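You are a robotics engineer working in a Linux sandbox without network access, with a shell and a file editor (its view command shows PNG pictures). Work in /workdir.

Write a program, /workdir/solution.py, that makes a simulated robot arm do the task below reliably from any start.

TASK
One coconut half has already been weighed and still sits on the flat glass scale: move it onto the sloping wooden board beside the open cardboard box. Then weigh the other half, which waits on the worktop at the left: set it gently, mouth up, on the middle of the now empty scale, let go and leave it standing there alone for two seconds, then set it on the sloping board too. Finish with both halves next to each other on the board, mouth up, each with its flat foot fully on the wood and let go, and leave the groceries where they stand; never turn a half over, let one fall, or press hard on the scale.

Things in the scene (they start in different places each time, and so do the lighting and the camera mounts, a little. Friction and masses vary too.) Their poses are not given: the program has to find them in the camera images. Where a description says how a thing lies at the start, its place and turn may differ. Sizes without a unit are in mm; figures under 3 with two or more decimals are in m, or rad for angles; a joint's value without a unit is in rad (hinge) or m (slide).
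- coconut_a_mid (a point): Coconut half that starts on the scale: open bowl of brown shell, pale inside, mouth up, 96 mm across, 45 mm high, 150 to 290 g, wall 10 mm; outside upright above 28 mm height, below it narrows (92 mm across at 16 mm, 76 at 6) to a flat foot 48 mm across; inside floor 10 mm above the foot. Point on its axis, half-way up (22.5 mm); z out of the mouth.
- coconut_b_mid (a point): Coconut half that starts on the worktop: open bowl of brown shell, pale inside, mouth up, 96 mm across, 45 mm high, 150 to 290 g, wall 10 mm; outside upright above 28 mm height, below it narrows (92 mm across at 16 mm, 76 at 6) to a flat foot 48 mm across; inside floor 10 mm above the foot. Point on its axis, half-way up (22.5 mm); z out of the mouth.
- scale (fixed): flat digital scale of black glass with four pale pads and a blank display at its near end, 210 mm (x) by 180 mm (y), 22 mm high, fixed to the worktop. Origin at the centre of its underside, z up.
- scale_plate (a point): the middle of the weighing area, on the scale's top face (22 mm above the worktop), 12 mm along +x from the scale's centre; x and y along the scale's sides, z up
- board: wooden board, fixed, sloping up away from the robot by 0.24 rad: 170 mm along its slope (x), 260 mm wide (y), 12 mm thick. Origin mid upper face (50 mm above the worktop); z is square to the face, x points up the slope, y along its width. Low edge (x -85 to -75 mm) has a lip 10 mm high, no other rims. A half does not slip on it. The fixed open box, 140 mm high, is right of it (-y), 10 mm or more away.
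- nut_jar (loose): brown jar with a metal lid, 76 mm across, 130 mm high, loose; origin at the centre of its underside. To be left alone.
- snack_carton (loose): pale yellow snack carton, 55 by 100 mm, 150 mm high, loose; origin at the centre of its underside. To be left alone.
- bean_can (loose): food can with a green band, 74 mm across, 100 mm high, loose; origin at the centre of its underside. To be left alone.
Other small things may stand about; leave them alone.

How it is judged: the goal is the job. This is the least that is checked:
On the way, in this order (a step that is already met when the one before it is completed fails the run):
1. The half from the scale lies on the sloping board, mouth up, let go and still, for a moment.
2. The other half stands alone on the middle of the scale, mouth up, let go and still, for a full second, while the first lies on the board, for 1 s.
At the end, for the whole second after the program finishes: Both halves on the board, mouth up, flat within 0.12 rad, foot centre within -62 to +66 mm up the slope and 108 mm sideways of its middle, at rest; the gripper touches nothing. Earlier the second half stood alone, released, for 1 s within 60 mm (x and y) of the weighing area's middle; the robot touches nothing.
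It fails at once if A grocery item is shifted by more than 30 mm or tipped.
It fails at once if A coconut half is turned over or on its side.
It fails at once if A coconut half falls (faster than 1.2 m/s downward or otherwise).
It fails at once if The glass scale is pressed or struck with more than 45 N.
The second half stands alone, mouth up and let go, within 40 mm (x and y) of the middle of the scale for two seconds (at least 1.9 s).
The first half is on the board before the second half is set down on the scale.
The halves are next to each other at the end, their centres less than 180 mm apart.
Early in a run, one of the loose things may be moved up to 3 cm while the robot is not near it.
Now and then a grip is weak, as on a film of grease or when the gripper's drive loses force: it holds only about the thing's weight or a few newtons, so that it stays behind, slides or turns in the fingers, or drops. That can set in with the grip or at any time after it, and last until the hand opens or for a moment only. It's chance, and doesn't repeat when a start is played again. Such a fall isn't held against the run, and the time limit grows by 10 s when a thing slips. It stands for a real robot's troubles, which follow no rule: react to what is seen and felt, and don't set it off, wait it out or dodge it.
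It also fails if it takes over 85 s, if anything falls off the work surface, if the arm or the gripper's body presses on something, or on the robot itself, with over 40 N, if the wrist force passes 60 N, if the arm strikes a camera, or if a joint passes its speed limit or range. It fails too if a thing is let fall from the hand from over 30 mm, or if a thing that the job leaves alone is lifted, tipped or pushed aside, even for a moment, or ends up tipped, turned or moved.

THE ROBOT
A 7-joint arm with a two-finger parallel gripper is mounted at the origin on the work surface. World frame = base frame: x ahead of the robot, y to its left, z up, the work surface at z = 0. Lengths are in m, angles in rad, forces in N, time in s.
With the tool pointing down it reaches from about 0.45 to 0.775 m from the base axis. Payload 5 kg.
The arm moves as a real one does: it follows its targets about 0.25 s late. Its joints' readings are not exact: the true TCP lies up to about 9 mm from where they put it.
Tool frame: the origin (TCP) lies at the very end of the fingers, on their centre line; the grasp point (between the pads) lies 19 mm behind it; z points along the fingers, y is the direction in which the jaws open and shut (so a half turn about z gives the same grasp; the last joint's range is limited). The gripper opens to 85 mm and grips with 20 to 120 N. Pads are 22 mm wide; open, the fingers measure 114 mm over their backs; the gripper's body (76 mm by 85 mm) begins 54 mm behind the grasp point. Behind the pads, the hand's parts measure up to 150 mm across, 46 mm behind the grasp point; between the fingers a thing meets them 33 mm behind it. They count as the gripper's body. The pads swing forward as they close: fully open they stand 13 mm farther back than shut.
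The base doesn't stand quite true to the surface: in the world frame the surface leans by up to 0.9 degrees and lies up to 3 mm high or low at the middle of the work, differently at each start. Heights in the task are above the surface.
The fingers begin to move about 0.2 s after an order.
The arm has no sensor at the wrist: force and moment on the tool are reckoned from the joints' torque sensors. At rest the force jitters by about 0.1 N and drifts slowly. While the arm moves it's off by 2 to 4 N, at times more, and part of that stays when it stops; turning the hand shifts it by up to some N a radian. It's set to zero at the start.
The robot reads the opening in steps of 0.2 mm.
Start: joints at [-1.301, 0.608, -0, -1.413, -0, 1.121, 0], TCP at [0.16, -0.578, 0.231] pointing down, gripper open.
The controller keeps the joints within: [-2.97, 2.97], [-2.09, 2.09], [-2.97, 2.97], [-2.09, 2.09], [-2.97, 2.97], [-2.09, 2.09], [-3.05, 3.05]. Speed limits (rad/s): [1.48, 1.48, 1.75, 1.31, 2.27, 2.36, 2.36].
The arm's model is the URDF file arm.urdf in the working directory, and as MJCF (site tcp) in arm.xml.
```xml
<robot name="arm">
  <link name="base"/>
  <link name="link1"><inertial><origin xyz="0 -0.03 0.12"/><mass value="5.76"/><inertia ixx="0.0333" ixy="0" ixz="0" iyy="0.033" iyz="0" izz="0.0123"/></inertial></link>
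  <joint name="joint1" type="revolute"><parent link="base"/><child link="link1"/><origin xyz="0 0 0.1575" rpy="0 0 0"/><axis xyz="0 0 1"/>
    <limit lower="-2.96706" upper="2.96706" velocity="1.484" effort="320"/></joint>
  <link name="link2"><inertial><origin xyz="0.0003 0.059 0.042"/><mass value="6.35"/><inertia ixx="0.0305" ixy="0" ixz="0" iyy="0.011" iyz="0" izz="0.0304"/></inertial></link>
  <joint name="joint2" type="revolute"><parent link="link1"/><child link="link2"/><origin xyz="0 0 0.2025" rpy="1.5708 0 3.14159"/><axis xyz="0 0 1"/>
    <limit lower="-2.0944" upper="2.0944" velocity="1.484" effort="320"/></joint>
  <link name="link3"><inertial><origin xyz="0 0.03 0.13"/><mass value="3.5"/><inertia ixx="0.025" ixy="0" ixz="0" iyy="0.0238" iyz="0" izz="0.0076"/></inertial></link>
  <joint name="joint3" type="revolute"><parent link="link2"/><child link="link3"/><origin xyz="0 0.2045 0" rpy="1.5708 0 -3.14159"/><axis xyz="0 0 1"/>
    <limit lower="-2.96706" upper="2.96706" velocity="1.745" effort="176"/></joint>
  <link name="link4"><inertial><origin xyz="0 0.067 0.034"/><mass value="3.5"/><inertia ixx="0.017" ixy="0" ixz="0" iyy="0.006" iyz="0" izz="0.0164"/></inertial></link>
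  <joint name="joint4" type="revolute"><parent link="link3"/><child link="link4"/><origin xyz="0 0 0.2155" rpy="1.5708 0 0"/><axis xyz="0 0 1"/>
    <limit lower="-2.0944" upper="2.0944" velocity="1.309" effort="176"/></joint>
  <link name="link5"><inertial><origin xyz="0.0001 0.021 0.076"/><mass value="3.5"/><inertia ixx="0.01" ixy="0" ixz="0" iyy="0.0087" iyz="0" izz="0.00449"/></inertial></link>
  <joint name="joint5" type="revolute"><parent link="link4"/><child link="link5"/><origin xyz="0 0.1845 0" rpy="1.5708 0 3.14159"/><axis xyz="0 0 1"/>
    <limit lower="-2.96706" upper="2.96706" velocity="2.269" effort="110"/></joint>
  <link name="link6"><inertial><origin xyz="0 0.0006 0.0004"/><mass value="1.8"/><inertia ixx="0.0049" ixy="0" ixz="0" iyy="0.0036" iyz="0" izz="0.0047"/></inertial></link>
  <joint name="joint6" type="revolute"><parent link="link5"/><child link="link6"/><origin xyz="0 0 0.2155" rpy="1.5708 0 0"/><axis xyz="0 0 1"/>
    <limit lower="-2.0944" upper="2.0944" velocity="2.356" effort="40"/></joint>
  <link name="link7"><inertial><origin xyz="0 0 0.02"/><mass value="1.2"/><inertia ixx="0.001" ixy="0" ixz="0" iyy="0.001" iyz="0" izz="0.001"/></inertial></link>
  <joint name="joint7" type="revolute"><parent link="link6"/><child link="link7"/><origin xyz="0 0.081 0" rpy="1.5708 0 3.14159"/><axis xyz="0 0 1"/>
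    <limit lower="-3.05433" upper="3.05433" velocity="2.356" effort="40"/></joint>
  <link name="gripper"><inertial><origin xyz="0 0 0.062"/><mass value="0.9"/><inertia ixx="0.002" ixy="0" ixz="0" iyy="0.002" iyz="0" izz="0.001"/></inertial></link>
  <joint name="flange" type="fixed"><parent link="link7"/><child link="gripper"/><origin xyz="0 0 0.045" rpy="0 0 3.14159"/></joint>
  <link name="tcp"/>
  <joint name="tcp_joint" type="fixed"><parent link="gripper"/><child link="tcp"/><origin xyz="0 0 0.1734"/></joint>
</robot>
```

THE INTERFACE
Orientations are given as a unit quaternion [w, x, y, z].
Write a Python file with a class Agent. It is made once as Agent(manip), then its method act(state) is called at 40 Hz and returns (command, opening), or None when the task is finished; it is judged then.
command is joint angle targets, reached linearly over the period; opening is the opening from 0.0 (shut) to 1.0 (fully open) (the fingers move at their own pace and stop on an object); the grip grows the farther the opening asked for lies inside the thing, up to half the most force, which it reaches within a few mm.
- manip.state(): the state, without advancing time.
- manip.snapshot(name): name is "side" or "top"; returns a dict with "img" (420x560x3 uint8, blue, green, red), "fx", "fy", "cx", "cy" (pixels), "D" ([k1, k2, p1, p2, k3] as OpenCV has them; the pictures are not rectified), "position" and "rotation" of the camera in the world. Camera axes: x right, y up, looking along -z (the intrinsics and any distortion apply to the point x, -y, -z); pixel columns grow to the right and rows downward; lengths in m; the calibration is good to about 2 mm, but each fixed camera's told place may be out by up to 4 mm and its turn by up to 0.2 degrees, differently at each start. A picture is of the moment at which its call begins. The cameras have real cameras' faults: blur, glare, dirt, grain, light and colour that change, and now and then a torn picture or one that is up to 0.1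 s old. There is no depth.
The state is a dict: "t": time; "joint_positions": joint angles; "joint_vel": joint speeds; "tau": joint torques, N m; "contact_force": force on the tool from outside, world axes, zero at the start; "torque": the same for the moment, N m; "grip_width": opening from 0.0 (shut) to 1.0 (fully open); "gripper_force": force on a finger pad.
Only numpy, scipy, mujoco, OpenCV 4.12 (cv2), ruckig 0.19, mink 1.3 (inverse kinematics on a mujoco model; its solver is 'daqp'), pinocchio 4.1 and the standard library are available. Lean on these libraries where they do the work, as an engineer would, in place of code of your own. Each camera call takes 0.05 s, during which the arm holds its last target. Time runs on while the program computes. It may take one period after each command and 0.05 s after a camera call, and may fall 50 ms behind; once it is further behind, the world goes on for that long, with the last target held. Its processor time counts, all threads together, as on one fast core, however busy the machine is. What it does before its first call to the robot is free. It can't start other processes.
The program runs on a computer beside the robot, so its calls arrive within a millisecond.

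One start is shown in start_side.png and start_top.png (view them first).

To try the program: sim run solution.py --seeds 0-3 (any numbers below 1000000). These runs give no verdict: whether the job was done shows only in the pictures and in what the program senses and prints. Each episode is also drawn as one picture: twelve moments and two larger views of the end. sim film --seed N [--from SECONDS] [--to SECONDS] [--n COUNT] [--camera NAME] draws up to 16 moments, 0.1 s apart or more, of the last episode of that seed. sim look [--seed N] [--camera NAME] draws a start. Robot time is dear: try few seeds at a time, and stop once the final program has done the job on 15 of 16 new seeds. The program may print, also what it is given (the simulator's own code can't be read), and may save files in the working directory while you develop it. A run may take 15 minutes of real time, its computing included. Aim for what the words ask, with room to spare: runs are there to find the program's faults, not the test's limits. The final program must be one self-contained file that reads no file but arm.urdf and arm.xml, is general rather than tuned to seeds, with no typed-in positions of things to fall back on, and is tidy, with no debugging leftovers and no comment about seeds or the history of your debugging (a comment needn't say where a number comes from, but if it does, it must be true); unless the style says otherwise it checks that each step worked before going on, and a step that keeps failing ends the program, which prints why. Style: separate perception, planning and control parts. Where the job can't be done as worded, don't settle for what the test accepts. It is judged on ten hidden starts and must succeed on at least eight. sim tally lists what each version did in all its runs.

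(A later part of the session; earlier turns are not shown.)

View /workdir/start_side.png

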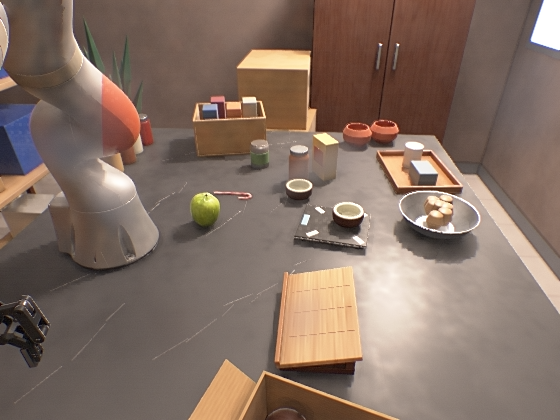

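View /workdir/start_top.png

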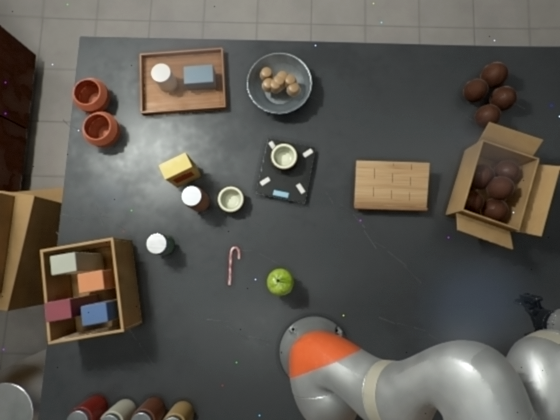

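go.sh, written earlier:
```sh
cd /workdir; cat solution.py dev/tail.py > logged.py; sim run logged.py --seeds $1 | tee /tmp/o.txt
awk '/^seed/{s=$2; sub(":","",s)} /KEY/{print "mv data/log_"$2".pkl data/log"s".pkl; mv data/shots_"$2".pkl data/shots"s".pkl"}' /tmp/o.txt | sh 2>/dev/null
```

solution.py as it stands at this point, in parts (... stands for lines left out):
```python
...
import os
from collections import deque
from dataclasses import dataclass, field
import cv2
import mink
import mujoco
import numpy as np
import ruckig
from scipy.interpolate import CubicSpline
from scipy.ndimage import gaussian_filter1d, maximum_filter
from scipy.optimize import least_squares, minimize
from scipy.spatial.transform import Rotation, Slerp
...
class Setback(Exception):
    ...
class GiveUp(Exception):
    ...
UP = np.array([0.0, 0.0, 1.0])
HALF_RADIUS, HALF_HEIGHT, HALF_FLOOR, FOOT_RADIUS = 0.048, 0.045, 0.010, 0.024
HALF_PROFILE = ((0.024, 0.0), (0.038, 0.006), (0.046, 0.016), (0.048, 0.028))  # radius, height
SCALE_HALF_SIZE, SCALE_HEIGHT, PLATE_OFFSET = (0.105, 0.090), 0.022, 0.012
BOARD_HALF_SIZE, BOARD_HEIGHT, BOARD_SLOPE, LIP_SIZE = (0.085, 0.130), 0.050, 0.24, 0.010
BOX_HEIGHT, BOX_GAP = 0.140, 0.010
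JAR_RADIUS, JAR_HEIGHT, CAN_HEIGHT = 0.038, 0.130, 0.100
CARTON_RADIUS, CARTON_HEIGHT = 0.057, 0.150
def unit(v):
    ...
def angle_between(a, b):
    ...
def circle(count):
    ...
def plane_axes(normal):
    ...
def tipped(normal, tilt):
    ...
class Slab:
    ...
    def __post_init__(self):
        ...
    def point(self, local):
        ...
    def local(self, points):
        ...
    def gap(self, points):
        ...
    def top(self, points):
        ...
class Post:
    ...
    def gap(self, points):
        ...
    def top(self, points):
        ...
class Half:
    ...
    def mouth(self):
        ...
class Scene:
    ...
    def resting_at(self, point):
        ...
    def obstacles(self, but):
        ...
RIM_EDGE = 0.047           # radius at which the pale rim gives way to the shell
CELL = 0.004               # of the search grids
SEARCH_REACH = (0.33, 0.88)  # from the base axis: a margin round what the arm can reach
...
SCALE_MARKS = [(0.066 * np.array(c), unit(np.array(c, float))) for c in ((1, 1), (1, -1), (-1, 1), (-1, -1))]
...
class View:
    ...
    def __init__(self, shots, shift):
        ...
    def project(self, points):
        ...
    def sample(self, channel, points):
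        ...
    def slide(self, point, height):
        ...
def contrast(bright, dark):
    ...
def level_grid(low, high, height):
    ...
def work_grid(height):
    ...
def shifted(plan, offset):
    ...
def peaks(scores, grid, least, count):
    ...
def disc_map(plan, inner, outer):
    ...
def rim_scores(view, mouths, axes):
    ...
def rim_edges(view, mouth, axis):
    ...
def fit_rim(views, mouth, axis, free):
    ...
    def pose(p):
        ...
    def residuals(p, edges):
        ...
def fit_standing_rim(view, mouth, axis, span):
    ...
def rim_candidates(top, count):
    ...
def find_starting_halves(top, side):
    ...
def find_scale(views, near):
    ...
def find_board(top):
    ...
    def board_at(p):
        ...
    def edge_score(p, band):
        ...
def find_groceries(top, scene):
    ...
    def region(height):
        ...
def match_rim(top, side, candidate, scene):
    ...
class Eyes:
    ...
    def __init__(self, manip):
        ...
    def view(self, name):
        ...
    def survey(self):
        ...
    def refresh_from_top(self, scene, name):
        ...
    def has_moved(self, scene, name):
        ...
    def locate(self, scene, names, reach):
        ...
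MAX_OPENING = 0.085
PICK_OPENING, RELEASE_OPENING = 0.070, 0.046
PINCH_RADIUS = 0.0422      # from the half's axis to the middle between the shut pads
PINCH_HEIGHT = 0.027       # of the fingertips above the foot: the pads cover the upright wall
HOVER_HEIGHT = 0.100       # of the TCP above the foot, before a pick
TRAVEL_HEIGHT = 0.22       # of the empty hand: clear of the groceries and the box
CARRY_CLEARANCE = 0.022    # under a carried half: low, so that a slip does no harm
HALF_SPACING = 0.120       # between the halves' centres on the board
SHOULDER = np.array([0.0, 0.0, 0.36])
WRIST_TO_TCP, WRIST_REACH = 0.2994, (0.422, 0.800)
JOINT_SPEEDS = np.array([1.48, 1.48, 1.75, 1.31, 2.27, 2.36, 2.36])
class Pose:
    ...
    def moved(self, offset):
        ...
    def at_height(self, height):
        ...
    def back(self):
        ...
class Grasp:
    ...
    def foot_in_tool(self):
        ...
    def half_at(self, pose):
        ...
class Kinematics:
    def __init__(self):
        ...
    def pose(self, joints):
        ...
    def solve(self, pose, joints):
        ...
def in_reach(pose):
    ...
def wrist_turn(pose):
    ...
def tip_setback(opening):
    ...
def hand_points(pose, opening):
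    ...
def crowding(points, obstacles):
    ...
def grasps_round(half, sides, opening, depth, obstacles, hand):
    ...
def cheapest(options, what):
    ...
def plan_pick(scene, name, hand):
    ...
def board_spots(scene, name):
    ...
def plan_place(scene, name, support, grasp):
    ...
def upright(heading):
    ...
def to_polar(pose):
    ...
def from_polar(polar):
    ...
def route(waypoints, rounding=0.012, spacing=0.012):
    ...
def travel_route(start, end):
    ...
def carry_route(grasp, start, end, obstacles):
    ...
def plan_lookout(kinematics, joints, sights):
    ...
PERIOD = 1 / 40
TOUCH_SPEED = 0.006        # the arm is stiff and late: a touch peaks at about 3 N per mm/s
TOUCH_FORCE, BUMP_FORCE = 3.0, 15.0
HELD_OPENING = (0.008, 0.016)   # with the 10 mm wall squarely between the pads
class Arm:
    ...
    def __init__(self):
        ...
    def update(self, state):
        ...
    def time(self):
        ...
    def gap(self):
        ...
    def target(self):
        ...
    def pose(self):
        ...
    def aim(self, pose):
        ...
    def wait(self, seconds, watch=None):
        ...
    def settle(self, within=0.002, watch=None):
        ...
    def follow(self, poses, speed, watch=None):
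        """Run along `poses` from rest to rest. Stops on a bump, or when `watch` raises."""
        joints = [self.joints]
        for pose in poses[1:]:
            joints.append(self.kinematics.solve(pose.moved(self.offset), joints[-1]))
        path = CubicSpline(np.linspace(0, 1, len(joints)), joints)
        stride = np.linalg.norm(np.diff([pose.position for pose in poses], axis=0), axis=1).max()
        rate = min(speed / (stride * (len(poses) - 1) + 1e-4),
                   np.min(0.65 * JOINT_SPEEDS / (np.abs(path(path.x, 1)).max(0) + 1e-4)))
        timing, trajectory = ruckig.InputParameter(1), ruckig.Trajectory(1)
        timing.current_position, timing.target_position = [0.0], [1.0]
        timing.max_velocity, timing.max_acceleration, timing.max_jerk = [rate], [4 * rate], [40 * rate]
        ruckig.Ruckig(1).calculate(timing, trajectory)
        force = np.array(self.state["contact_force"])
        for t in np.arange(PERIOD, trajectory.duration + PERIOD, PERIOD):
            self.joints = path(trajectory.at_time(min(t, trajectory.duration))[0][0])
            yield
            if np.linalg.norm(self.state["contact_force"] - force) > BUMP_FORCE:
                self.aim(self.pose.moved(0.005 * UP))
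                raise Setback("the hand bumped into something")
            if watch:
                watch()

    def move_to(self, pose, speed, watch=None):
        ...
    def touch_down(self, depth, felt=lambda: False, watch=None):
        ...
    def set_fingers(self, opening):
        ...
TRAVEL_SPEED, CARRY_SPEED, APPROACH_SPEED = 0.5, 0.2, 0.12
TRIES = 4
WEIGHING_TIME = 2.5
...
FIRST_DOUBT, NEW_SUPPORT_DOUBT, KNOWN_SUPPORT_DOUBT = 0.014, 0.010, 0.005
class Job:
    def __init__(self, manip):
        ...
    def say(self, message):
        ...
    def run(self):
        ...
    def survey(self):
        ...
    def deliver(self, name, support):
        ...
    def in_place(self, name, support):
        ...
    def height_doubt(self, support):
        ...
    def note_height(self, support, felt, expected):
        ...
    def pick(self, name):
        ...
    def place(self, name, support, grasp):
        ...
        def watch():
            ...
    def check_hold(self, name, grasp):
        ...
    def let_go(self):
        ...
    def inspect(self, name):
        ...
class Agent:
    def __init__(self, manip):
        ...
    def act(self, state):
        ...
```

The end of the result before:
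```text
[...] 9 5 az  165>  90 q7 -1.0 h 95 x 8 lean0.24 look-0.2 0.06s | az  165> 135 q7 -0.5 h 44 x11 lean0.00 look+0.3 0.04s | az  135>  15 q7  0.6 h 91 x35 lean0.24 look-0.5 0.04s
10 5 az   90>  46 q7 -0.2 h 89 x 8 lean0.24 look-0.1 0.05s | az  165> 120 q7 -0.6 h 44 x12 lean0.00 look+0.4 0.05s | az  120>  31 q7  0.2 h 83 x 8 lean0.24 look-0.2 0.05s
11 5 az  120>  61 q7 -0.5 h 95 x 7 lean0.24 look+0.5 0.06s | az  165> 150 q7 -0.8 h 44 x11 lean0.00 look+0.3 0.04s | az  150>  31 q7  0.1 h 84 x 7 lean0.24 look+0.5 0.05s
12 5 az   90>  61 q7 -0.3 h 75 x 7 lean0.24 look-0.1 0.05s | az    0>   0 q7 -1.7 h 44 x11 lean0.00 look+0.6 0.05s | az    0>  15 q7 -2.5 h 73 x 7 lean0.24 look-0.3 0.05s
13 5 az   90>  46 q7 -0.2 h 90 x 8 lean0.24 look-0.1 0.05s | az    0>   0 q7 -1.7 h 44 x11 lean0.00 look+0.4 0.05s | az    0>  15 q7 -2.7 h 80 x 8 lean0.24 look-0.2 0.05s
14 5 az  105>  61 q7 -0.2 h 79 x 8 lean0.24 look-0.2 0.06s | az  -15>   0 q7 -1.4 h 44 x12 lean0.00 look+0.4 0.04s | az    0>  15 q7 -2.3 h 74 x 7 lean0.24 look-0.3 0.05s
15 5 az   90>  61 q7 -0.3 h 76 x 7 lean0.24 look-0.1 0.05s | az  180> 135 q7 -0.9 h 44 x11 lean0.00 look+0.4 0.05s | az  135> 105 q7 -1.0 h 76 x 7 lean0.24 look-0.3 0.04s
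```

```bash
cd /workdir; bash dev/go.sh 0-1
```

```text
seed 0: ran (30.62 s, 0.53 s of it while the program computed)
  peaks (forces smoothed over 0.04 s; joint_speed as a share of its limit): {'wrist_N': 14.34, 'joint_speed': 0.56}
  printed:
    KEY 1.3764_0.3061
      7.1 s:   touch dz 0.4 offset [0.  0.  0.4] gap 70.0
      7.2 s: half A: the hand bumped into something
      9.5 s:   seen A moved [ 0.2 -0.2  0. ] local [ 62. -15.]
     13.6 s:   touch dz -0.0 offset [0.  0.  0.4] gap 70.0
     13.7 s: half A: the hand bumped into something
     16.0 s:   seen A moved [0. 0. 0.] local [ 62. -15.]
     20.1 s:   touch dz -0.0 offset [0.  0.  0.4] gap 70.0
     20.2 s: half A: the hand bumped into something
     22.5 s:   seen A moved [-0. -0.  0.] local [ 62. -15.]
     26.6 s:   touch dz -0.0 offset [0.  0.  0.4] gap 70.0
     26.7 s: half A: the hand bumped into something
     28.9 s:   seen A moved [0. 0. 0.] local [ 62. -15.]
     28.9 s: giving up: half A was not in its place after 4 tries
seed 1: ran (32.82 s, 0.47 s of it while the program computed)
  peaks (forces smoothed over 0.04 s; joint_speed as a share of its limit): {'wrist_N': 13.74, 'joint_speed': 0.6}
  printed:
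    KEY 1.3988_0.3081
      7.1 s:   touch dz -0.9 offset [ 0.   0.  -0.9] gap 70.0
      7.4 s: half A: the hand bumped into something
     10.0 s:   seen A moved [ 0.1  0.1 -0. ] local [-30. -16.]
     14.3 s:   touch dz -0.0 offset [ 0.   0.  -0.9] gap 70.0
     14.5 s: half A: the hand bumped into something
     17.1 s:   seen A moved [-0.  -0.1  0. ] local [-30. -17.]
     21.5 s:   touch dz -0.0 offset [ 0.  0. -1.] gap 70.0
     21.7 s: half A: the hand bumped into something
     24.2 s:   seen A moved [0. 0. 0.] local [-30. -17.]
     28.5 s:   touch dz -0.0 offset [ 0.  0. -1.] gap 70.0
     28.6 s: half A: the hand bumped into something
     31.2 s:   seen A moved [ 0. -0. -0.] local [-30. -17.]
     31.2 s: giving up: half A was not in its place after 4 tries
seed 0 drawn, picture: /workdir/pics/film_20_0.png
seed 1 drawn, picture: /workdir/pics/film_20_1.png
2 run
```

```bash
cd /workdir; python - <<'E'
s=open('solution.py').read()
s=s.replace('''force = np.array(self.state["contact_force"])''','''limit = np.linalg.norm(self.state["contact_force"]) + BUMP_FORCE''').replace('''["contact_force"] - force) > BUMP_FORCE''','''["contact_force"]) > limit''').replace("3.0, 15.0","3.0, 12.0")
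open('solution.py','w').write(s)
E
cat > dev/show.py <<'E'
import pickle,sys,numpy as np
L=pickle.load(open(f'/workdir/data/log{sys.argv[1]}.pkl','rb')); a,b=float(sys.argv[2]),float(sys.argv[3]); n=int(sys.argv[4]) if len(sys.argv)>4 else 1
for l in [l for l in L if a<=l[0]<=b][::n]:
    print('%6.2f %-26s p %4.0f %4.0f %6.1f tz %6.1f F %5.1f %5.1f %5.1f M %5.2f %5.2f gap %4.1f gf %5.1f'%(l[0],l[1][-26:],*(l[2]*1e3),l[4][2]*1e3,*l[5],*l[6][:2],l[7]*1e3,l[8]))
E
bash dev/go.sh 0-1
```

```text
seed 0: ran (45.59 s, 0.57 s of it while the program computed)
  peaks (forces smoothed over 0.04 s; joint_speed as a share of its limit): {'wrist_N': 15.25, 'joint_speed': 0.57}
  printed:
    KEY 1.3764_0.3061
      7.1 s:   touch dz 0.4 offset [0.  0.  0.4] gap 70.0
     14.5 s:   touch dz 0.7 offset [0.  0.  1.2] gap 8.6
     16.9 s:   seen A moved [-12.3  12.1  -3.4] local [ -6. -44.]
     16.9 s: half A stands on the board
     23.1 s:   touch dz 0.8 offset [ 12.3 -12.1   1.9] gap 70.0
     28.1 s:   touch dz 2.0 offset [ 12.3 -12.1   2.5] gap 9.7
     30.5 s:   seen B moved [16.6 -3.3 -0. ] local [29.  1.]
     30.5 s: half B stands on the scale
     35.3 s:   touch dz -1.8 offset [-4.3 -8.8  0.6] gap 70.0
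     41.5 s:   touch dz -0.7 offset [-4.3 -8.8  0.5] gap 9.7
     43.9 s:   seen B moved [-18.5   2.7  -4.6] local [-11.  77.]
     43.9 s: half B stands on the board
     43.9 s: done: both halves stand on the board
seed 1: ran (47.2 s, 0.5 s of it while the program computed)
  peaks (forces smoothed over 0.04 s; joint_speed as a share of its limit): {'wrist_N': 15.48, 'joint_speed': 0.59}
  printed:
    KEY 1.3988_0.3081
      7.1 s:   touch dz -0.9 offset [ 0.   0.  -0.9] gap 70.0
     14.1 s:   touch dz 1.3 offset [0.  0.  0.4] gap 10.3
     16.8 s:   seen A moved [ 0.8 14.6 -0.1] local [  9. -40.]
     16.8 s: half A stands on the board
     23.7 s:   touch dz -3.6 offset [ -0.8 -14.6  -3.2] gap 70.0
     29.8 s:   touch dz 1.6 offset [ -0.8 -14.6   0.7] gap 9.2
     32.3 s:   seen B moved [-1.5  0.7 -0. ] local [11.  1.]
     32.3 s: half B stands on the scale
     37.2 s:   touch dz -2.3 offset [  0.7 -15.2  -1.6] gap 70.0
     43.0 s:   touch dz -0.1 offset [  0.7 -15.2   0.2] gap 9.2
     45.5 s:   seen B moved [-6.4  1.6 -1.9] local [ 1. 81.]
     45.5 s: half B stands on the board
     45.5 s: done: both halves stand on the board
seed 0 drawn, picture: /workdir/pics/film_22_0.png
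seed 1 drawn, picture: /workdir/pics/film_22_1.png
2 run
```

View /workdir/pics/film_22_0.png

```bash
cd /workdir; python dev/show.py 0 6.9 15.6 3; python dev/show.py 0 27.7 28.8 1
```

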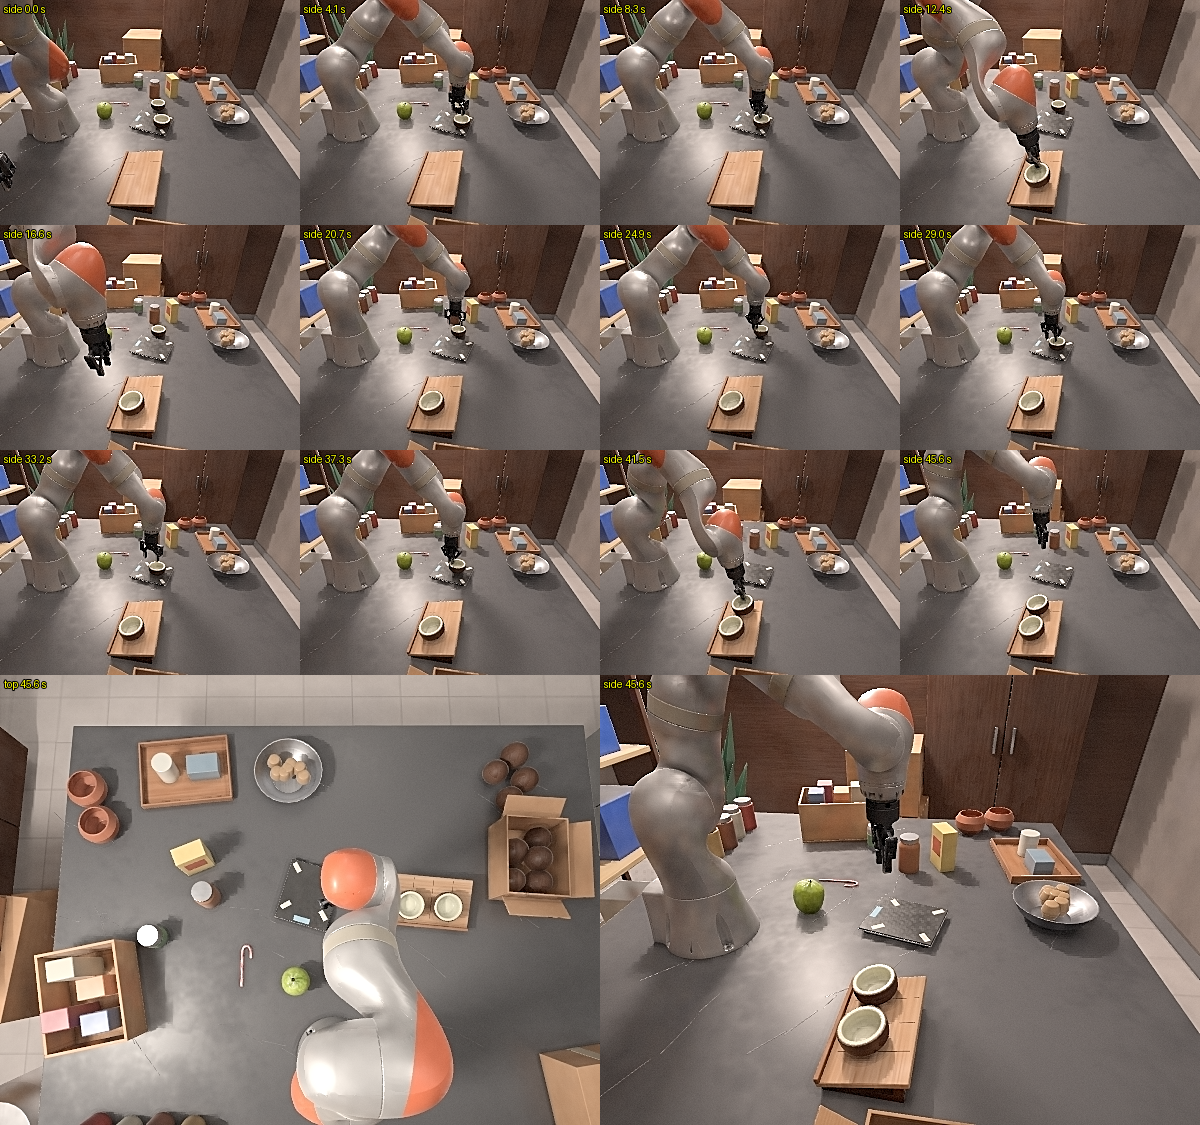

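```text
  6.92 pick/touch_down            p  555   78   25.1 tz   23.5 F  -7.4  -6.2   0.1 M -1.04  1.25 gap 70.0 gf   0.0
  6.99 pick/touch_down            p  555   78   24.6 tz   23.1 F  -7.2  -6.1   0.0 M -1.06  1.29 gap 70.0 gf   0.0
  7.07 pick/touch_down            p  555   78   24.2 tz   22.6 F  -7.6  -6.3  -0.1 M -1.09  1.29 gap 70.0 gf   0.0
  7.14 pick/move_to/follow        p  556   78   23.4 tz   23.6 F -11.3  -6.6  14.5 M -1.52  1.70 gap 70.0 gf   7.2
  7.22 pick/move_to/follow        p  555   78   23.7 tz   24.4 F  -8.2  -5.8   0.0 M -1.00  1.34 gap 70.0 gf   0.2
  7.29 pick/move_to/follow        p  555   78   23.9 tz   27.5 F  -7.4  -5.8  -0.7 M -1.07  1.26 gap 70.0 gf   0.0
  7.37 pick/move_to/follow        p  555   78   24.2 tz   33.2 F  -7.4  -5.9  -1.2 M -1.08  1.21 gap 70.0 gf   0.0
  7.44 pick/move_to/follow        p  555   78   25.6 tz   39.7 F  -7.0  -6.7  -2.5 M -1.24  1.14 gap 70.0 gf   0.0
  7.52 pick/move_to/follow        p  555   78   28.5 tz   45.3 F  -6.1  -6.1  -2.7 M -1.13  0.99 gap 70.0 gf   0.0
  7.59 pick/move_to/follow        p  555   78   32.8 tz   48.3 F  -5.9  -5.7  -3.0 M -1.09  0.95 gap 70.0 gf   0.0
  7.67 pick/move_to/follow        p  555   78   37.6 tz   49.0 F  -5.5  -5.3  -2.7 M -1.03  0.89 gap 70.0 gf   0.0
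  7.74 pick/settle/wait           p  556   78   41.8 tz   49.0 F  -5.7  -5.2  -2.5 M -1.02  0.89 gap 70.0 gf   0.0
  7.82 pick/set_fingers/wait      p  556   78   44.8 tz   49.0 F  -5.5  -5.7  -2.4 M -1.12  0.89 gap 70.0 gf   0.0
  7.89 pick/set_fingers/wait      p  556   78   46.7 tz   49.0 F  -5.3  -5.7  -2.1 M -1.08  0.87 gap 70.0 gf   0.0
  7.97 pick/set_fingers/wait      p  555   78   47.7 tz   49.0 F  -5.6  -6.0  -2.3 M -1.14  0.90 gap 70.0 gf   0.0
  8.04 pick/set_fingers/wait      p  555   78   48.3 tz   49.0 F  -5.5  -5.6  -2.3 M -1.08  0.86 gap 64.2 gf   0.0
  8.12 pick/set_fingers           p  555   78   48.6 tz   49.0 F  -5.4  -5.6  -2.3 M -1.09  0.85 gap 53.3 gf   0.0
  8.19 pick/set_fingers           p  555   78   48.8 tz   49.0 F  -5.2  -5.7  -2.1 M -1.09  0.86 gap 42.1 gf   0.0
  8.27 pick/set_fingers           p  555   78   48.9 tz   49.0 F  -5.5  -5.6  -2.2 M -1.08  0.87 gap 30.7 gf   0.0
  8.34 pick/set_fingers           p  556   78   49.0 tz   49.0 F  -4.8  -7.4  -1.2 M -1.40  0.77 gap 19.5 gf   0.8
  8.42 pick/set_fingers           p  555   78   49.0 tz   49.0 F  -6.4 -10.0  16.0 M -2.46  0.22 gap  9.4 gf  63.7
  8.49 pick/set_fingers           p  556   78   49.4 tz   49.0 F  -7.8  -9.6  13.0 M -2.09  0.97 gap  9.2 gf  60.0
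  8.57 place/move_to/follow       p  556   78   49.4 tz   49.1 F  -7.9  -9.4  12.8 M -2.11  0.96 gap  9.0 gf  60.0
  8.64 place/move_to/follow       p  556   78   49.4 tz   50.5 F  -8.0  -9.6  12.6 M -2.09  0.93 gap  9.0 gf  60.0
  8.72 place/move_to/follow       p  556   78   49.5 tz   54.6 F  -6.5 -10.0  10.1 M -2.20  0.68 gap  9.0 gf  59.8
  8.79 place/move_to/follow       p  556   78   50.1 tz   60.4 F  -7.1 -11.3   4.8 M -2.47  0.77 gap  8.8 gf  66.2
  8.87 place/move_to/follow       p  556   78   51.7 tz   66.1 F  -4.5  -6.0  -3.9 M -1.06  0.79 gap  8.6 gf  63.5
  8.94 place/move_to/follow       p  555   78   54.9 tz   69.8 F  -6.6  -6.4  -4.5 M -1.09  1.20 gap  8.6 gf  63.8
  9.02 place/move_to/follow       p  555   78   59.1 tz   70.9 F  -7.5  -7.2  -4.3 M -1.25  1.33 gap  8.6 gf  63.8
  9.09 place/follow               p  555   78   63.2 tz   71.0 F  -8.0  -7.4  -3.8 M -1.32  1.39 gap  8.6 gf  63.8
  9.17 place/follow               p  555   78   66.3 tz   71.1 F  -7.4  -7.1  -3.8 M -1.22  1.29 gap  8.6 gf  63.8
  9.24 place/follow               p  555   78   68.3 tz   71.3 F  -7.7  -7.1  -3.4 M -1.23  1.35 gap  8.6 gf  63.8
  9.32 place/follow               p  556   77   69.5 tz   71.8 F  -7.5  -6.2  -3.2 M -1.09  1.33 gap  8.6 gf  63.8
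  9.39 place/follow               p  556   75   70.3 tz   72.5 F  -7.5  -4.6  -3.6 M -0.92  1.28 gap  8.6 gf  63.8
  9.47 place/follow               p  557   71   70.9 tz   73.3 F  -7.2  -5.1  -3.7 M -0.97  1.27 gap  8.6 gf  63.8
  9.54 place/follow               p  559   63   71.6 tz   74.1 F  -7.0  -5.2  -3.8 M -0.98  1.27 gap  8.6 gf  63.8
  9.62 place/follow               p  561   53   72.2 tz   74.9 F  -7.2  -5.5  -3.2 M -0.97  1.32 gap  8.6 gf  63.8
  9.69 place/follow               p  563   41   72.9 tz   75.7 F  -7.1  -6.3  -3.5 M -1.15  1.34 gap  8.6 gf  63.8
  9.77 place/follow               p  565   28   73.7 tz   76.6 F  -8.2  -5.6  -2.9 M -0.94  1.48 gap  8.6 gf  63.8
  9.84 place/follow               p  566   14   74.4 tz   77.4 F  -6.3  -4.9  -2.1 M -0.74  1.22 gap  8.6 gf  63.8
  9.92 place/follow               p  568    1   75.2 tz   78.3 F  -6.8  -5.3  -1.0 M -0.78  1.34 gap  8.6 gf  63.8
  9.99 place/follow               p  569  -13   76.1 tz   79.4 F  -8.1  -5.9  -3.3 M -1.01  1.55 gap  8.6 gf  63.8
 10.07 place/follow               p  569  -28   76.9 tz   82.1 F  -6.9  -4.1  -3.4 M -0.65  1.35 gap  8.6 gf  63.8
 10.14 place/follow               p  570  -42   77.9 tz   87.9 F  -6.0  -3.2  -3.3 M -0.50  1.17 gap  8.6 gf  63.7
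 10.22 place/follow               p  570  -56   79.6 tz   95.9 F  -7.0  -5.5  -5.1 M -0.92  1.37 gap  8.6 gf  63.7
 10.29 place/follow               p  569  -69   82.8 tz  104.0 F  -6.4  -4.8  -4.9 M -0.74  1.32 gap  8.6 gf  63.7
 10.37 place/follow               p  569  -82   87.8 tz  110.6 F  -7.7  -4.5  -3.6 M -0.70  1.51 gap  8.6 gf  63.7
 10.44 place/follow               p  568  -95   94.0 tz  113.8 F  -7.1  -2.9  -4.6 M -0.54  1.44 gap  8.6 gf  63.7
 10.52 place/follow               p  567 -107  100.4 tz  114.2 F  -7.4  -2.6  -4.4 M -0.47  1.53 gap  8.6 gf  63.7
 10.59 place/follow               p  566 -120  105.7 tz  113.8 F  -6.3  -2.8  -2.8 M -0.47  1.37 gap  8.6 gf  63.7
 10.67 place/follow               p  564 -133  109.3 tz  113.2 F  -5.5  -3.7  -2.6 M -0.61  1.22 gap  8.6 gf  63.7
 10.74 place/follow               p  562 -147  111.2 tz  112.6 F  -6.9  -2.5  -3.0 M -0.33  1.46 gap  8.6 gf  63.7
 10.82 place/follow               p  559 -161  112.2 tz  111.7 F  -6.9  -3.2  -2.4 M -0.44  1.47 gap  8.6 gf  63.7
 10.89 place/follow               p  556 -175  112.3 tz  110.6 F  -6.8  -2.5  -3.0 M -0.33  1.47 gap  8.6 gf  63.7
 10.97 place/follow               p  553 -189  112.1 tz  109.5 F  -5.7  -2.4  -4.6 M -0.41  1.29 gap  8.6 gf  63.7
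 11.04 place/follow               p  549 -203  111.5 tz  108.3 F  -6.4  -3.1  -4.1 M -0.49  1.43 gap  8.6 gf  63.7
 11.12 place/follow               p  545 -217  110.7 tz  107.0 F  -7.8  -3.5  -5.0 M -0.60  1.68 gap  8.6 gf  63.7
 11.19 place/follow               p  540 -231  109.7 tz  105.7 F  -7.1  -2.4  -4.9 M -0.40  1.60 gap  8.6 gf  63.7
 11.27 place/follow               p  536 -245  108.6 tz  104.2 F  -8.1  -2.4  -4.3 M -0.39  1.78 gap  8.6 gf  63.7
 11.34 place/follow               p  530 -259  107.3 tz  102.8 F  -7.7  -1.3  -5.0 M -0.24  1.73 gap  8.6 gf  63.7
 11.42 place/follow               p  525 -273  106.1 tz  101.3 F  -6.1  -2.3  -4.5 M -0.31  1.46 gap  8.6 gf  63.7
 11.49 place/follow               p  519 -286  104.7 tz  100.1 F  -6.6  -1.7  -4.8 M -0.26  1.55 gap  8.6 gf  63.7
 11.57 place/follow               p  513 -299  103.3 tz   99.4 F  -5.8  -1.6  -4.9 M -0.21  1.42 gap  8.6 gf  63.7
 11.64 place/follow               p  507 -311  101.9 tz   99.1 F  -7.3  -2.4  -3.3 M -0.18  1.56 gap  8.6 gf  63.7
 11.72 place/settle/wait          p  502 -321  100.9 tz   99.1 F  -5.1  -2.8  -4.2 M -0.29  1.21 gap  8.6 gf  63.7
 11.79 place/settle/wait          p  499 -327  100.1 tz   99.1 F  -5.3  -2.6  -5.0 M -0.30  1.34 gap  8.6 gf  63.7
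 11.87 place/settle/wait          p  497 -331   99.6 tz   99.1 F  -5.7  -2.2  -5.4 M -0.27  1.42 gap  8.6 gf  63.7
 11.94 place/move_to/follow       p  495 -334   99.3 tz   99.1 F  -4.3  -1.5  -4.7 M -0.20  1.18 gap  8.6 gf  63.7
 12.02 place/move_to/follow       p  495 -335   99.2 tz   98.6 F  -4.4  -2.2  -5.3 M -0.34  1.29 gap  8.6 gf  63.7
 12.09 place/move_to/follow       p  494 -335   99.1 tz   97.3 F  -4.2  -1.7  -4.8 M -0.27  1.25 gap  8.6 gf  63.7
 12.17 place/move_to/follow       p  494 -336   98.8 tz   95.1 F  -4.5  -1.8  -4.9 M -0.28  1.26 gap  8.6 gf  63.7
 12.24 place/move_to/follow       p  494 -336   98.2 tz   92.4 F  -4.7  -1.7  -4.4 M -0.23  1.28 gap  8.6 gf  63.7
 12.32 place/move_to/follow       p  494 -336   96.9 tz   89.9 F  -5.2  -1.4  -4.2 M -0.18  1.35 gap  8.6 gf  63.7
 12.39 place/move_to/follow       p  494 -336   95.1 tz   88.1 F  -6.0  -1.9  -3.3 M -0.21  1.46 gap  8.6 gf  63.7
 12.47 place/move_to/follow       p  494 -336   93.1 tz   87.3 F  -5.7  -1.9  -3.6 M -0.25  1.40 gap  8.6 gf  63.7
 12.54 place/move_to/follow       p  494 -336   91.1 tz   87.1 F  -5.3  -2.2  -3.6 M -0.25  1.31 gap  8.6 gf  63.7
 12.62 place/settle/wait          p  494 -336   89.5 tz   87.1 F  -5.2  -2.0  -3.3 M -0.21  1.31 gap  8.6 gf  63.7
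 12.69 place/touch_down           p  494 -336   88.5 tz   86.7 F  -5.5  -1.9  -3.5 M -0.21  1.34 gap  8.6 gf  63.7
 12.77 place/touch_down           p  494 -336   87.8 tz   86.2 F  -5.1  -1.6  -3.2 M -0.14  1.30 gap  8.6 gf  63.7
 12.84 place/touch_down           p  494 -336   87.3 tz   85.8 F  -4.9  -1.7  -3.1 M -0.17  1.25 gap  8.6 gf  63.7
 12.92 place/touch_down           p  494 -336   86.8 tz   85.3 F  -5.2  -2.1  -3.1 M -0.23  1.27 gap  8.6 gf  63.7
 12.99 place/touch_down           p  494 -336   86.3 tz   84.9 F  -5.0  -2.3  -2.8 M -0.25  1.26 gap  8.6 gf  63.7
 13.07 place/touch_down           p  494 -336   85.9 tz   84.4 F  -4.6  -2.1  -2.8 M -0.23  1.19 gap  8.6 gf  63.7
 13.14 place/touch_down           p  494 -336   85.5 tz   84.0 F  -4.7  -2.2  -2.8 M -0.25  1.21 gap  8.6 gf  63.7
 13.22 place/touch_down           p  494 -336   85.0 tz   83.5 F  -4.9  -2.3  -2.9 M -0.26  1.22 gap  8.6 gf  63.7
 13.29 place/touch_down           p  494 -336   84.5 tz   83.1 F  -5.3  -2.6  -2.9 M -0.35  1.27 gap  8.6 gf  63.7
 13.37 place/touch_down           p  494 -336   84.1 tz   82.6 F  -5.7  -2.6  -2.7 M -0.33  1.35 gap  8.6 gf  63.7
 13.44 place/touch_down           p  494 -336   83.6 tz   82.2 F  -6.3  -2.2  -2.9 M -0.24  1.44 gap  8.6 gf  63.7
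 13.52 place/touch_down           p  494 -336   83.2 tz   81.7 F  -6.2  -2.1  -2.5 M -0.22  1.45 gap  8.6 gf  63.7
 13.59 place/touch_down           p  494 -336   82.7 tz   81.3 F  -6.1  -2.3  -2.8 M -0.28  1.40 gap  8.6 gf  63.7
 13.67 place/touch_down           p  494 -336   82.3 tz   80.8 F  -6.0  -2.5  -3.0 M -0.34  1.44 gap  8.6 gf  63.7
 13.74 place/touch_down           p  494 -336   81.8 tz   80.4 F  -5.6  -2.8  -2.9 M -0.36  1.37 gap  8.6 gf  63.7
 13.82 place/touch_down           p  494 -336   81.4 tz   79.9 F  -5.6  -2.7  -3.0 M -0.33  1.39 gap  8.6 gf  63.7
 13.89 place/touch_down           p  494 -336   81.0 tz   79.5 F  -5.9  -2.0  -2.8 M -0.23  1.40 gap  8.6 gf  63.7
 13.97 place/touch_down           p  494 -336   80.5 tz   79.0 F  -6.7  -2.3  -2.6 M -0.25  1.49 gap  8.6 gf  63.7
 14.04 place/touch_down           p  494 -336   80.1 tz   78.6 F  -6.4  -1.9  -2.7 M -0.20  1.47 gap  8.6 gf  63.7
 14.12 place/touch_down           p  494 -336   79.6 tz   78.1 F  -6.3  -2.3  -2.6 M -0.20  1.47 gap  8.6 gf  63.7
 14.19 place/touch_down           p  494 -336   79.1 tz   77.7 F  -6.4  -2.3  -2.5 M -0.22  1.45 gap  8.6 gf  63.7
 14.27 place/touch_down           p  494 -336   78.7 tz   77.2 F  -7.0  -2.2  -2.4 M -0.21  1.51 gap  8.6 gf  63.7
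 14.34 place/touch_down           p  494 -336   78.2 tz   76.8 F  -7.1  -2.0  -1.9 M -0.25  1.50 gap  8.6 gf  63.9
 14.42 place/touch_down           p  494 -336   77.9 tz   80.9 F  -7.5  -1.3   0.8 M -0.29  1.49 gap  8.6 gf  64.9
 14.49 ce/let_go/set_fingers/wait p  494 -336   76.8 tz   77.1 F  -8.0  -1.2   2.1 M -0.31  1.48 gap  8.6 gf  66.0
 14.57 ce/let_go/set_fingers/wait p  494 -336   77.2 tz   77.1 F  -7.3  -3.1  -1.2 M -0.52  1.58 gap  8.6 gf  64.4
 14.64 ce/let_go/set_fingers/wait p  494 -336   77.3 tz   77.1 F  -7.2  -3.2  -2.2 M -0.52  1.53 gap  8.6 gf  64.3
 14.72 ce/let_go/set_fingers/wait p  494 -336   77.3 tz   77.1 F  -6.9  -2.8  -0.9 M -0.46  1.46 gap 14.4 gf   0.0
 14.79 place/let_go/set_fingers   p  494 -336   77.2 tz   77.1 F  -7.0  -2.8  -1.0 M -0.47  1.45 gap 25.4 gf   0.0
 14.87 place/let_go/set_fingers   p  494 -336   77.2 tz   77.1 F  -7.0  -2.6  -1.0 M -0.49  1.45 gap 36.7 gf   0.0
 14.94 place/let_go/set_fingers   p  494 -336   77.2 tz   77.1 F  -6.9  -3.0  -1.0 M -0.46  1.43 gap 45.7 gf   0.0
 15.02 place/let_go/set_fingers   p  494 -336   77.1 tz   77.1 F  -7.1  -2.8  -1.0 M -0.48  1.45 gap 46.0 gf   0.0
 15.09 lace/let_go/move_to/follow p  494 -336   77.1 tz   77.1 F  -7.2  -3.0  -1.1 M -0.54  1.53 gap 46.0 gf   0.2
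 15.17 lace/let_go/move_to/follow p  494 -336   77.1 tz   77.9 F  -7.5  -3.0  -1.0 M -0.51  1.56 gap 46.0 gf   0.2
 15.24 lace/let_go/move_to/follow p  494 -336   77.1 tz   81.0 F  -7.1  -3.0  -1.3 M -0.53  1.57 gap 46.0 gf   0.2
 15.32 lace/let_go/move_to/follow p  494 -336   77.5 tz   86.6 F  -6.9  -3.3  -1.9 M -0.55  1.51 gap 46.0 gf   0.2
 15.39 lace/let_go/move_to/follow p  494 -336   78.9 tz   94.1 F  -6.9  -3.2  -3.2 M -0.61  1.53 gap 46.0 gf   0.1
 15.47 lace/let_go/move_to/follow p  493 -336   81.9 tz  101.6 F  -7.0  -3.0  -4.1 M -0.60  1.63 gap 46.0 gf   0.0
 15.54 lace/let_go/move_to/follow p  492 -336   86.6 tz  107.3 F  -6.9  -3.9  -4.0 M -0.77  1.60 gap 46.0 gf   0.0
 27.70 place/touch_down           p  505   97   53.4 tz   51.9 F  -5.8  -8.0  -2.0 M -1.29  1.06 gap  9.7 gf  55.8
 27.73 place/touch_down           p  505   97   53.2 tz   51.8 F  -6.0  -7.9  -2.1 M -1.31  1.08 gap  9.7 gf  55.8
 27.75 place/touch_down           p  505   97   53.1 tz   51.6 F  -6.0  -8.1  -2.0 M -1.34  1.09 gap  9.7 gf  55.8
 27.77 place/touch_down           p  505   97   52.9 tz   51.5 F  -6.1  -8.1  -2.1 M -1.36  1.09 gap  9.7 gf  55.8
 27.80 place/touch_down           p  505   97   52.8 tz   51.3 F  -6.2  -8.1  -1.8 M -1.36  1.14 gap  9.7 gf  55.8
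 27.82 place/touch_down           p  505   97   52.7 tz   51.2 F  -6.3  -8.1  -2.1 M -1.35  1.13 gap  9.7 gf  55.8
 27.85 place/touch_down           p  505   97   52.5 tz   51.0 F  -6.5  -7.9  -1.9 M -1.33  1.17 gap  9.7 gf  55.8
 27.88 place/touch_down           p  505   97   52.4 tz   50.9 F  -6.3  -7.8  -1.9 M -1.29  1.15 gap  9.7 gf  55.8
 27.90 place/touch_down           p  505   97   52.2 tz   50.7 F  -6.4  -7.8  -1.8 M -1.27  1.15 gap  9.7 gf  55.8
 27.93 place/touch_down           p  505   97   52.0 tz   50.6 F  -6.6  -7.9  -1.9 M -1.27  1.20 gap  9.7 gf  55.8
 27.95 place/touch_down           p  505   97   51.9 tz   50.4 F  -6.4  -8.2  -1.6 M -1.31  1.21 gap  9.7 gf  55.8
 27.98 place/touch_down           p  505   97   51.8 tz   50.3 F  -7.0  -7.9  -2.0 M -1.32  1.24 gap  9.7 gf  55.8
 28.00 place/touch_down           p  505   97   51.6 tz   50.1 F  -6.7  -7.9  -1.8 M -1.32  1.23 gap  9.7 gf  55.8
 28.02 place/touch_down           p  505   97   51.5 tz   50.0 F  -7.0  -7.7  -0.8 M -1.27  1.27 gap  9.7 gf  56.1
 28.05 place/touch_down           p  505   97   51.3 tz   49.8 F  -7.5  -7.5   0.1 M -1.26  1.32 gap  9.7 gf  56.3
 28.07 place/touch_down           p  505   97   51.2 tz   49.7 F  -7.8  -7.4   0.9 M -1.26  1.36 gap  9.7 gf  56.5
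 28.10 place/touch_down           p  505   97   51.0 tz   54.0 F  -7.9  -7.3   1.6 M -1.22  1.40 gap  9.7 gf  56.8
 28.12 place/touch_down           p  505   97   50.9 tz   54.0 F  -8.3  -6.8   2.1 M -1.18  1.48 gap  9.7 gf  57.0
 28.15 ce/let_go/set_fingers/wait p  505   97   48.7 tz   49.0 F  -8.6  -6.9   2.5 M -1.16  1.48 gap  9.7 gf  57.3
 28.18 ce/let_go/set_fingers/wait p  505   97   48.6 tz   49.0 F  -9.0  -6.8   2.4 M -1.16  1.54 gap  9.7 gf  57.5
 28.20 ce/let_go/set_fingers/wait p  505   97   48.7 tz   49.0 F  -7.8  -7.4   0.3 M -1.32  1.27 gap  9.7 gf  57.0
 28.23 ce/let_go/set_fingers/wait p  505   97   48.9 tz   49.0 F  -6.7  -8.3  -0.3 M -1.45  1.14 gap  9.7 gf  56.5
 28.25 ce/let_go/set_fingers/wait p  505   97   49.1 tz   49.0 F  -6.4  -8.3  -1.3 M -1.42  1.11 gap  9.7 gf  56.2
 28.27 ce/let_go/set_fingers/wait p  505   97   49.2 tz   49.0 F  -6.5  -8.3  -1.4 M -1.41  1.15 gap  9.7 gf  56.1
 28.30 ce/let_go/set_fingers/wait p  505   97   49.2 tz   49.0 F  -6.5  -8.0  -1.5 M -1.42  1.12 gap  9.7 gf  56.1
 28.32 ce/let_go/set_fingers/wait p  505   97   49.2 tz   49.0 F  -6.4  -8.3  -1.3 M -1.41  1.14 gap  9.7 gf  56.2
 28.35 ce/let_go/set_fingers/wait p  505   97   49.2 tz   49.0 F  -6.6  -8.3  -1.3 M -1.41  1.10 gap  9.7 gf  56.2
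 28.38 ce/let_go/set_fingers/wait p  505   97   49.2 tz   49.0 F  -6.5  -8.2  -0.8 M -1.31  1.16 gap 12.2 gf   0.1
 28.40 ce/let_go/set_fingers/wait p  505   97   49.1 tz   49.0 F  -7.1  -7.7  -0.2 M -1.33  1.19 gap 15.7 gf   0.1
 28.43 ce/let_go/set_fingers/wait p  505   97   49.2 tz   49.0 F  -6.6  -7.7   0.0 M -1.33  1.13 gap 19.3 gf   0.0
 28.45 place/let_go/set_fingers   p  505   97   49.1 tz   49.0 F  -6.7  -7.6  -0.2 M -1.34  1.13 gap 23.0 gf   0.0
 28.48 place/let_go/set_fingers   p  505   97   49.1 tz   49.0 F  -6.7  -8.0   0.0 M -1.34  1.14 gap 26.8 gf   0.0
 28.50 place/let_go/set_fingers   p  505   97   49.1 tz   49.0 F  -6.6  -8.0  -0.2 M -1.34  1.12 gap 30.5 gf   0.0
 28.52 place/let_go/set_fingers   p  505   97   49.1 tz   49.0 F  -6.6  -7.8  -0.1 M -1.35  1.12 gap 34.1 gf   0.0
 28.55 place/let_go/set_fingers   p  505   97   49.1 tz   49.0 F  -6.5  -7.8  -0.3 M -1.37  1.12 gap 37.8 gf   0.0
 28.57 place/let_go/set_fingers   p  505   97   49.1 tz   49.0 F  -6.1  -7.9   0.0 M -1.38  1.11 gap 41.5 gf   0.0
 28.60 place/let_go/set_fingers   p  505   97   49.0 tz   49.0 F  -6.3  -7.7  -0.1 M -1.35  1.10 gap 44.9 gf   0.0
 28.62 place/let_go/set_fingers   p  505   97   49.0 tz   49.0 F  -6.5  -7.6  -0.5 M -1.35  1.11 gap 45.8 gf   0.0
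 28.65 place/let_go/set_fingers   p  505   97   49.0 tz   49.0 F  -6.3  -8.0  -0.3 M -1.35  1.08 gap 46.0 gf   0.0
 28.68 place/let_go/set_fingers   p  505   97   49.0 tz   49.0 F  -6.4  -7.7  -0.1 M -1.34  1.10 gap 46.0 gf   0.0
 28.70 place/let_go/set_fingers   p  505   97   49.0 tz   49.0 F  -6.5  -7.9  -0.3 M -1.33  1.09 gap 46.0 gf   0.0
 28.73 place/let_go/set_fingers   p  505   97   49.0 tz   49.0 F  -6.6  -7.7  -0.1 M -1.33  1.09 gap 46.0 gf   0.0
 28.75 lace/let_go/move_to/follow p  505   97   49.0 tz   49.0 F  -6.6  -7.8  -0.4 M -1.33  1.09 gap 46.0 gf   0.0
 28.77 lace/let_go/move_to/follow p  505   97   49.0 tz   49.1 F  -6.5  -7.5  -0.3 M -1.33  1.09 gap 46.0 gf   0.0
 28.80 lace/let_go/move_to/follow p  505   97   49.0 tz   49.3 F  -6.3  -7.7  -0.2 M -1.33  1.09 gap 46.0 gf   0.0
```

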